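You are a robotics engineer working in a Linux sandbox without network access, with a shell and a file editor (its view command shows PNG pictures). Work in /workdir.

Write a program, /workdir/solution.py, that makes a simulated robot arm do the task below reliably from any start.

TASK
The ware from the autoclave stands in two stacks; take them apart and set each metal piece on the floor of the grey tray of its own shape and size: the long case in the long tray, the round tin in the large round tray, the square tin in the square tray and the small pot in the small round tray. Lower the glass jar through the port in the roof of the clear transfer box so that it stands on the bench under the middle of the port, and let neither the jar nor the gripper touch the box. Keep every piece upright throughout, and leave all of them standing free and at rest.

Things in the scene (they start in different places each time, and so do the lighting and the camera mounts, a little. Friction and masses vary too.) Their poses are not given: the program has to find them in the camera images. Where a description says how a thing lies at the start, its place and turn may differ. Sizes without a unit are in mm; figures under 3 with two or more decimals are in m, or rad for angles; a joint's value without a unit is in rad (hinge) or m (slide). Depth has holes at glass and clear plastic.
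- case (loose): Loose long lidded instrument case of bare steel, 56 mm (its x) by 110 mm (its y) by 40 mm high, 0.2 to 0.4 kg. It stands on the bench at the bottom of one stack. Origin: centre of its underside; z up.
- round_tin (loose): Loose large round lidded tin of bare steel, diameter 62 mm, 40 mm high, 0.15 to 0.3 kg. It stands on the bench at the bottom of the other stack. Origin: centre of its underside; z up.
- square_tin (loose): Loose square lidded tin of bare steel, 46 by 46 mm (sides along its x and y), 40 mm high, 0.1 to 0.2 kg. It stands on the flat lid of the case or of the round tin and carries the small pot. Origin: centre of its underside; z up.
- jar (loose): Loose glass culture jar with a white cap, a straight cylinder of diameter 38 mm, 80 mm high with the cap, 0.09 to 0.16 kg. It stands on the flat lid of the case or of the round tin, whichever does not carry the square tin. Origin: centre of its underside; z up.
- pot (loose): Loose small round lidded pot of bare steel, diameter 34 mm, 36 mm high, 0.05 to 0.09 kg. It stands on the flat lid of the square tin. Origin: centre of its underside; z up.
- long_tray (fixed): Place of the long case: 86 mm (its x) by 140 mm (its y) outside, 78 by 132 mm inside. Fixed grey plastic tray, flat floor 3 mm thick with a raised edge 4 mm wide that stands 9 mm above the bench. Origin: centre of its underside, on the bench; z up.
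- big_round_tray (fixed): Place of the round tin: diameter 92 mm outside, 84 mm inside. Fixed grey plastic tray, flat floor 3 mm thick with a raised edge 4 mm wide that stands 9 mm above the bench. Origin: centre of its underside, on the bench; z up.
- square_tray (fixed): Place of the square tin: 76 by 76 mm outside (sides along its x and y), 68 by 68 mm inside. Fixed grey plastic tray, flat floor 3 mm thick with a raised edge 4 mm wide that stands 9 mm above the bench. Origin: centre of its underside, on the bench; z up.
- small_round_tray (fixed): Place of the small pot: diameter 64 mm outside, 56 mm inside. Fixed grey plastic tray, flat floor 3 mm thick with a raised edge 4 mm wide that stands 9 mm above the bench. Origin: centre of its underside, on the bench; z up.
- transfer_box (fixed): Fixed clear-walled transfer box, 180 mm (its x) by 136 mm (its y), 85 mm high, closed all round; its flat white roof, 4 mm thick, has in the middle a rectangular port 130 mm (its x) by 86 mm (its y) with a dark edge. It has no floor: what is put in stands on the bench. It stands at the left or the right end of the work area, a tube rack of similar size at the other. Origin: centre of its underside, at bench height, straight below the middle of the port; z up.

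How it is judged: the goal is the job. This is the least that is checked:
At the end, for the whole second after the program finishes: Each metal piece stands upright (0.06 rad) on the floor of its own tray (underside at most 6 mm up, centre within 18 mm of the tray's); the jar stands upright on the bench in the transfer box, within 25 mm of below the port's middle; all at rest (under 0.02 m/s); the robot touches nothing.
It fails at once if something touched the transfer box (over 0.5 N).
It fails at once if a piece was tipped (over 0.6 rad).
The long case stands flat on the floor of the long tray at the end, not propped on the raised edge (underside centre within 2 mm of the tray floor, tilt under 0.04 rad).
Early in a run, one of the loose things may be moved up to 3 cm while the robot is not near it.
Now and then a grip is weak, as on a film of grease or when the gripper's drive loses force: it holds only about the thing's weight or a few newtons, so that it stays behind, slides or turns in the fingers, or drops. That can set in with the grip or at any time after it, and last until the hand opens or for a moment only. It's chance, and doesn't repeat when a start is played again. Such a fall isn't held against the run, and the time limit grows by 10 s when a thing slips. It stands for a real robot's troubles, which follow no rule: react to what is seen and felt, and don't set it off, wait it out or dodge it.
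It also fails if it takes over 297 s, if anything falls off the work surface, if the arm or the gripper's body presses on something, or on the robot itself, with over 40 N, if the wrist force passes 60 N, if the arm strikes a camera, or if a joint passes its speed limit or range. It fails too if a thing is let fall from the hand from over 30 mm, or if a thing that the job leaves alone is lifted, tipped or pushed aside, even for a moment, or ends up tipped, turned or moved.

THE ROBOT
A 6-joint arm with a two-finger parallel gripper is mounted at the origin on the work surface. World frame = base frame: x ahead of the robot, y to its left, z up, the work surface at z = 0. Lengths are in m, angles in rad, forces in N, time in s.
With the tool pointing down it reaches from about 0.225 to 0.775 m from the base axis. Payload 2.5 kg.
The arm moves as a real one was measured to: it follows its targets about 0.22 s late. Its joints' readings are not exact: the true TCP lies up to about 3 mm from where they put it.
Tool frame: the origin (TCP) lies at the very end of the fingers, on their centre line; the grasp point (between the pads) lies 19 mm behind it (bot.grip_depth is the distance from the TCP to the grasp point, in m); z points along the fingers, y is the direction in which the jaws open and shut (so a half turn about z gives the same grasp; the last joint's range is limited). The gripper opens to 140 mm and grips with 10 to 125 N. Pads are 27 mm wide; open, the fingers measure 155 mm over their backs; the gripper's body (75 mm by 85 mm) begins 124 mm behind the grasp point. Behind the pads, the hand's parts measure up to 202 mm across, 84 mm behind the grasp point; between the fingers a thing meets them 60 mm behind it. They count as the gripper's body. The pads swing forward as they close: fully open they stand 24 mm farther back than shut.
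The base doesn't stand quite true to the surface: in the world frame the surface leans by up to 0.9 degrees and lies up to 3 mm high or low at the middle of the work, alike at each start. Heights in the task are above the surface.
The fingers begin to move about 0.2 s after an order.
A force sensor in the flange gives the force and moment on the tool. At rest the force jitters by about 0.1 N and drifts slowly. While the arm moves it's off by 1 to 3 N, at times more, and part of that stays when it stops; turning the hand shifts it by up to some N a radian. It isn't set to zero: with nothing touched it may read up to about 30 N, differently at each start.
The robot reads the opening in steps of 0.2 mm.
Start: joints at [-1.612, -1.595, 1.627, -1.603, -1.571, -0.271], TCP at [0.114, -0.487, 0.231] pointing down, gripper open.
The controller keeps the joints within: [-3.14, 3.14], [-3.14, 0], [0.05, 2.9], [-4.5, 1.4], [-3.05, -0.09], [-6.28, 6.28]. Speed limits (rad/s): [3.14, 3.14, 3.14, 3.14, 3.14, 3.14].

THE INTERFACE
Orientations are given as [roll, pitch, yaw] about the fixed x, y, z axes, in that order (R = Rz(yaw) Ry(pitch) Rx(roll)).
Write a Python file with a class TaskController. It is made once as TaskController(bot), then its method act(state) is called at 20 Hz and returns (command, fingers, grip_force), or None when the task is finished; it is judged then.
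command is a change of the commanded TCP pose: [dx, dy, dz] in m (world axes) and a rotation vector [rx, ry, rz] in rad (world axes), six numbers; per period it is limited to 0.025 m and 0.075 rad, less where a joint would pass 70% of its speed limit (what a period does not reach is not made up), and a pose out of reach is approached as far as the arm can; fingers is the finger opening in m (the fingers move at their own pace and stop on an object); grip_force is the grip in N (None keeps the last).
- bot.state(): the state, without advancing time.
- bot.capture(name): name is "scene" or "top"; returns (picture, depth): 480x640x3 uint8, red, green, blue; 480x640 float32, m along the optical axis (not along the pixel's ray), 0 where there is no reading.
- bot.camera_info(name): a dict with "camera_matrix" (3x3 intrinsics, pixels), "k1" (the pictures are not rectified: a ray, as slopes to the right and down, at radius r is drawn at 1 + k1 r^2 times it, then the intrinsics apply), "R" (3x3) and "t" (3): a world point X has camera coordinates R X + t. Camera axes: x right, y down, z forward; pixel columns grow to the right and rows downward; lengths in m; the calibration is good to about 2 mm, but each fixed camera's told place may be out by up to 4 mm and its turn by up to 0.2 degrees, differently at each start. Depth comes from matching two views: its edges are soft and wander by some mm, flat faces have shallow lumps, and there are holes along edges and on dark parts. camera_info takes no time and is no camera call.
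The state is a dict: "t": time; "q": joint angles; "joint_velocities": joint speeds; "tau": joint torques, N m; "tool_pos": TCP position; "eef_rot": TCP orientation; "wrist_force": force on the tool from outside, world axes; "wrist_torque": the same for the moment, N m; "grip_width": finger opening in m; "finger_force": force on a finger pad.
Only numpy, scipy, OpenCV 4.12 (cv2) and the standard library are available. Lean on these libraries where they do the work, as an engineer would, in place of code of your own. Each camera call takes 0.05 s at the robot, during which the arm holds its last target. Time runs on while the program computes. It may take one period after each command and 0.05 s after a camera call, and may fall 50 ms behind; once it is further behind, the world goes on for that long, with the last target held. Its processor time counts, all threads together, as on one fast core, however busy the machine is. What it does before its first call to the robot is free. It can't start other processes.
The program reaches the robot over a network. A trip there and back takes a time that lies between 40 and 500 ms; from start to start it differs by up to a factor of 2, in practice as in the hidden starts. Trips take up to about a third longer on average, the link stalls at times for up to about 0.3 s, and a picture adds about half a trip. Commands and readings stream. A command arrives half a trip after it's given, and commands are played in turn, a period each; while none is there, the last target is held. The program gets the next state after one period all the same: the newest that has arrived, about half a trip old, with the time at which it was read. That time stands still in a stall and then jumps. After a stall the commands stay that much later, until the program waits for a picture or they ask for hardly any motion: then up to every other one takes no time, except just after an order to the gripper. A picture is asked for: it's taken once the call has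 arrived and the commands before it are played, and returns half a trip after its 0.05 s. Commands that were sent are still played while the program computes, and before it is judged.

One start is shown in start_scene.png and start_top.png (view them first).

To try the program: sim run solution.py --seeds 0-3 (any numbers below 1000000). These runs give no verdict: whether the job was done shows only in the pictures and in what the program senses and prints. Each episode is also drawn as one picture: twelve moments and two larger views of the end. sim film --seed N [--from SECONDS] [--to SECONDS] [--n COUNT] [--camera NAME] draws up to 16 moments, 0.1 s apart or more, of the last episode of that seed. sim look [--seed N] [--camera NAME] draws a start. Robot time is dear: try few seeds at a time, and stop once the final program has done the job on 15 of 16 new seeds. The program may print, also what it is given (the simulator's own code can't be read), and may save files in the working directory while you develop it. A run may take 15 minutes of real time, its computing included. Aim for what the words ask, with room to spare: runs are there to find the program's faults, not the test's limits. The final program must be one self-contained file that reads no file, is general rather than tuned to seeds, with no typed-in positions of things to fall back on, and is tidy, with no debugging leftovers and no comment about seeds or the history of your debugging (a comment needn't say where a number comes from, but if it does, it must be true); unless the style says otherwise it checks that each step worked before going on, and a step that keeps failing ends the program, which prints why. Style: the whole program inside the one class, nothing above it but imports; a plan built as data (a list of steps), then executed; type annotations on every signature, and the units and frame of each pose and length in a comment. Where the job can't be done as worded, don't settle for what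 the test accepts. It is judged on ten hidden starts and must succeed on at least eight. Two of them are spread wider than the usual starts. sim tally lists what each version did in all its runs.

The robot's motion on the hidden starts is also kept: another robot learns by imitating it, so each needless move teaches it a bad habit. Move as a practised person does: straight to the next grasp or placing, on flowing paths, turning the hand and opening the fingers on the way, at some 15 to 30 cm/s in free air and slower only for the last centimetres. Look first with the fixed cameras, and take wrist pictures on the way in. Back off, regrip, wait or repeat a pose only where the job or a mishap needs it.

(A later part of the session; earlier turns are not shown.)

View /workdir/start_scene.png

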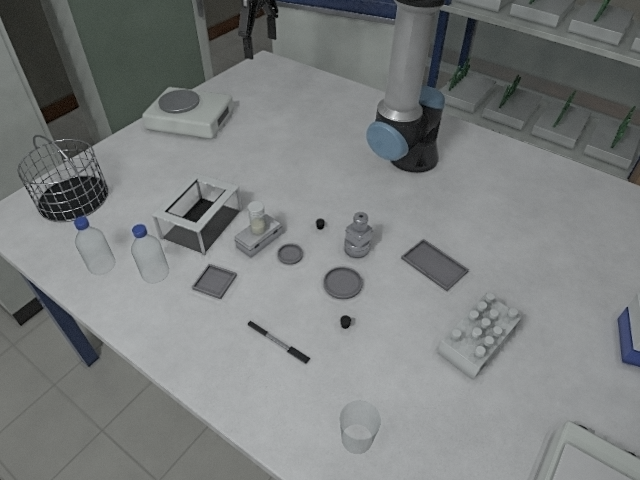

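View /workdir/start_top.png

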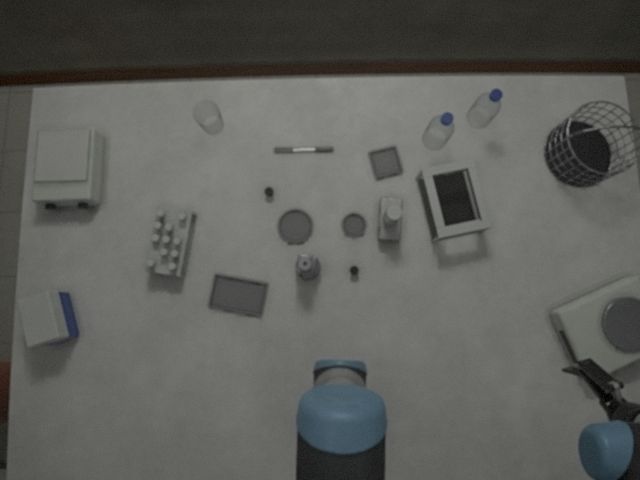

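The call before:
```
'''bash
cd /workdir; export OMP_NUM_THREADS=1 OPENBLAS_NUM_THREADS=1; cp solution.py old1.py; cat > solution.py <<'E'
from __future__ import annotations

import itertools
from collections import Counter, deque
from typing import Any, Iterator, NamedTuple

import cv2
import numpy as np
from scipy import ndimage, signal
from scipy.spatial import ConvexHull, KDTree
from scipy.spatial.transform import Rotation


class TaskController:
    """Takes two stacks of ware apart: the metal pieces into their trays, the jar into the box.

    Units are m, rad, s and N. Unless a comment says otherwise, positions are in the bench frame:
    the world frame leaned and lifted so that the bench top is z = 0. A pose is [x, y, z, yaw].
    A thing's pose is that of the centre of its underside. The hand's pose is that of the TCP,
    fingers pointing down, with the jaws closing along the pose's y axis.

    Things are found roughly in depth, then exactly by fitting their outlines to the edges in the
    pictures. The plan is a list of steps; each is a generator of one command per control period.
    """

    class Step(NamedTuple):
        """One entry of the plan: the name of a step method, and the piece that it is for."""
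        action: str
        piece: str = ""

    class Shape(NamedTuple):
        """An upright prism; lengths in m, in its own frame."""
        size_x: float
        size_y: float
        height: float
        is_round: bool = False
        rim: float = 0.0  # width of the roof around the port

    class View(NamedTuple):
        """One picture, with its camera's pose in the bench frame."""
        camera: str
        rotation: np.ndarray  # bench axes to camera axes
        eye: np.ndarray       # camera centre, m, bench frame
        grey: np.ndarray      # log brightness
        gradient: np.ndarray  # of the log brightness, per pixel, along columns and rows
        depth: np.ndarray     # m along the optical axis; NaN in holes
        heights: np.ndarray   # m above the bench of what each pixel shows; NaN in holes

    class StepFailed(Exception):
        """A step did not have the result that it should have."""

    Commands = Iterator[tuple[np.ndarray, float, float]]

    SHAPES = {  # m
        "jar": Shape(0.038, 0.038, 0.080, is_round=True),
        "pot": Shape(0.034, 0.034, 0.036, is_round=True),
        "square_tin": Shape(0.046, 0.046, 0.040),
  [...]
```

View /workdir/pics/all1.png

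```text
0 cpu 1.1 | jar t-0.0,-0.0 w38+20 z44 g99,23 | pot t-0.0,-0.0 w34+20 z13 g99,38 | squ t0.8,0.6 w46+20 z15 g99,49 | cas t0.9,0.5 w56+20 z15 g56,77 | rou t-0.0,-0.0 w62+20 z15 g31,53 
1 cpu 1.1 | pot t-0.0,-0.0 w34+20 z13 g99,37 | jar t-0.3,-0.3 w38+20 z44 g99,23 | squ t0.2,-0.1 w46+20 z15 g99,23 | rou t-0.0,0.0 w62+20 z15 g17,99 | cas t-1.5,0.1 w110+15 z15 g44,43 
2 cpu 1.1 | pot t0.0,-0.0 w34+20 z13 g99,59 | jar t0.3,0.2 w38+20 z44 g99,23 | squ t-0.8,-0.0 w46+20 z15 g99,89 | rou t-0.0,-0.0 w62+20 z15 g48,38 | cas t-1.4,-1.5 w56+20 z15 g40,99 
3 cpu 1.1 | jar t-0.0,-0.6 w38+20 z44 g99,23 | pot t0.0,-0.0 w34+20 z13 g99,65 | squ t0.4,-0.3 w46+20 z15 g99,68 | rou t-0.0,-0.0 w62+20 z15 g56,63 | cas t0.2,-1.3 w110+15 z15 g43,53 
4 cpu 1.1 | jar t0.0,-0.1 w38+20 z44 g99,23 | pot t0.0,-0.0 w34+20 z13 g99,60 | squ t-0.7,0.7 w46+20 z15 g99,99 | rou t-0.0,-0.0 w62+20 z15 g55,90 | cas t0.8,-1.0 w56+20 z15 g61,99 
5 cpu 1.5 | pot t-0.0,-0.0 w34+20 z13 g27,39 | jar t-0.0,-0.4 w38+20 z44 g18,23 | squ t0.5,-0.5 w46+20 z15 g69,49 | cas t0.7,-0.3 w56+15 z15 g11,21 | rou t-0.0,-0.0 w62+20 z15 g93,64 
6 cpu 1.2 | pot t-0.0,-0.0 w34+20 z13 g99,32 | jar t0.0,-0.2 w38+20 z44 g88,23 | squ t0.3,-0.1 w46+20 z15 g99,38 | rou t-0.0,-0.0 w62+20 z15 g52,63 | cas t0.2,-0.4 w56+20 z15 g76,61 
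7 cpu 1.1 | jar t-0.0,0.0 w38+20 z44 g99,23 | pot t-0.0,-0.0 w34+20 z13 g99,35 | squ t-0.2,-0.1 w46+20 z15 g99,49 | cas t0.1,0.1 w56+20 z15 g29,29 | rou t-0.0,-0.0 w62+20 z15 g58,79 
8 cpu 1.1 | jar t-0.0,-0.2 w38+20 z44 g80,23 | pot t-0.0,-0.0 w34+20 z13 g99,41 | squ t-0.4,0.4 w46+20 z15 g99,75 | cas t1.2,-1.3 w56+20 z15 g26,93 | rou t-0.0,-0.0 w62+20 z15 g37,27 
9 cpu 1.1 | pot t-0.0,-0.0 w34+20 z13 g99,29 | jar t0.0,0.0 w38+20 z44 g99,23 | squ t0.2,-0.3 w46+20 z15 g99,41 | cas t0.4,-0.4 w56+20 z15 g38,63 | rou t-0.0,-0.0 w62+20 z15 g38,93 
10 cpu 1.2 | jar t-0.3,-0.0 w38+20 z44 g99,23 | pot t0.0,-0.0 w34+20 z13 g99,99 | squ t-0.6,-0.7 w46+20 z15 g99,30 | rou t0.0,0.0 w62+20 z15 g36,99 | cas t0.8,0.7 w56+20 z15 g99,99 
11 cpu 1.1 | pot t0.0,0.0 w34+20 z13 g99,99 | jar t-0.0,-0.6 w38+20 z44 g99,23 | squ t-0.1,0.4 w46+20 z15 g99,28 | rou t0.0,-0.0 w62+20 z15 g21,83 | cas t-0.4,0.4 w56+20 z15 g63,22 
12 cpu 1.6 | jar t-0.3,-0.0 w38+20 z44 g99,23 | pot t0.5,-0.0 w34+20 z13 g99,21 | squ t-0.3,-0.2 w46+20 z15 g99,35 | rou t-0.0,-0.0 w62+20 z15 g31,40 | cas t0.2,-0.1 w56+20 z15 g47,72 
13 cpu 1.5 | pot t-0.0,0.0 w34+20 z13 g61,66 | jar t-0.0,-0.2 w38+20 z44 g99,23 | squ t-0.6,0.3 w46+20 z15 g42,37 | rou t-0.0,0.0 w62+20 z15 g22,93 | cas t1.2,-1.1 w56+20 z15 g20,99 
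14 cpu 1.3 | pot t0.0,-0.0 w34+20 z13 g99,27 | jar t-0.0,-0.1 w38+20 z44 g99,23 | squ t-0.0,-0.2 w46+20 z15 g99,31 | cas t-0.0,0.1 w56+20 z15 g27,41 | rou t-0.0,-0.0 w62+20 z15 g43,62 
15 cpu 1.2 | jar t0.3,0.0 w38+20 z44 g73,23 | pot t0.0,0.0 w34+20 z13 g99,39 | squ t0.4,-0.7 w46+20 z15 g99,71 | rou t0.0,0.0 w62+20 z15 g28,70 | cas t-0.8,0.8 w56+20 z15 g46,63 
16 cpu 1.2 | pot t-0.0,-0.0 w34+20 z13 g68,65 | jar t-0.5,-0.2 w38+20 z44 g74,23 | squ t-0.1,0.4 w46+20 z15 g99,61 | rou t-0.0,-0.0 w62+20 z15 g48,61 | cas t-0.4,0.3 w56+20 z15 g99,65 
17 cpu 1.1 | jar t-0.5,-0.0 w38+20 z44 g41,23 | pot t-0.0,-0.0 w34+20 z13 g99,61 | squ t-0.7,-0.6 w46+20 z15 g99,59 | rou t-0.0,0.0 w62+20 z15 g25,35 | cas t-0.8,2.7 w56+20 z15 g88,44 
18 cpu 1.1 | jar t-0.0,-0.8 w38+20 z44 g99,23 | pot t0.0,0.0 w34+20 z13 g99,41 | squ t-0.3,-0.7 w46+20 z15 g99,43 | rou t-0.0,-0.0 w62+20 z15 g32,49 | cas t-0.8,2.1 w56+20 z15 g99,80 
19 cpu 1.1 | pot t0.0,0.0 w34+20 z13 g97,19 | jar t0.0,0.0 w38+20 z44 g81,23 | squ t0.4,-0.5 w46+20 z15 g99,16 | cas t0.5,-0.6 w56+20 z15 g40,53 | rou t0.0,0.0 w62+20 z15 g99,72
```

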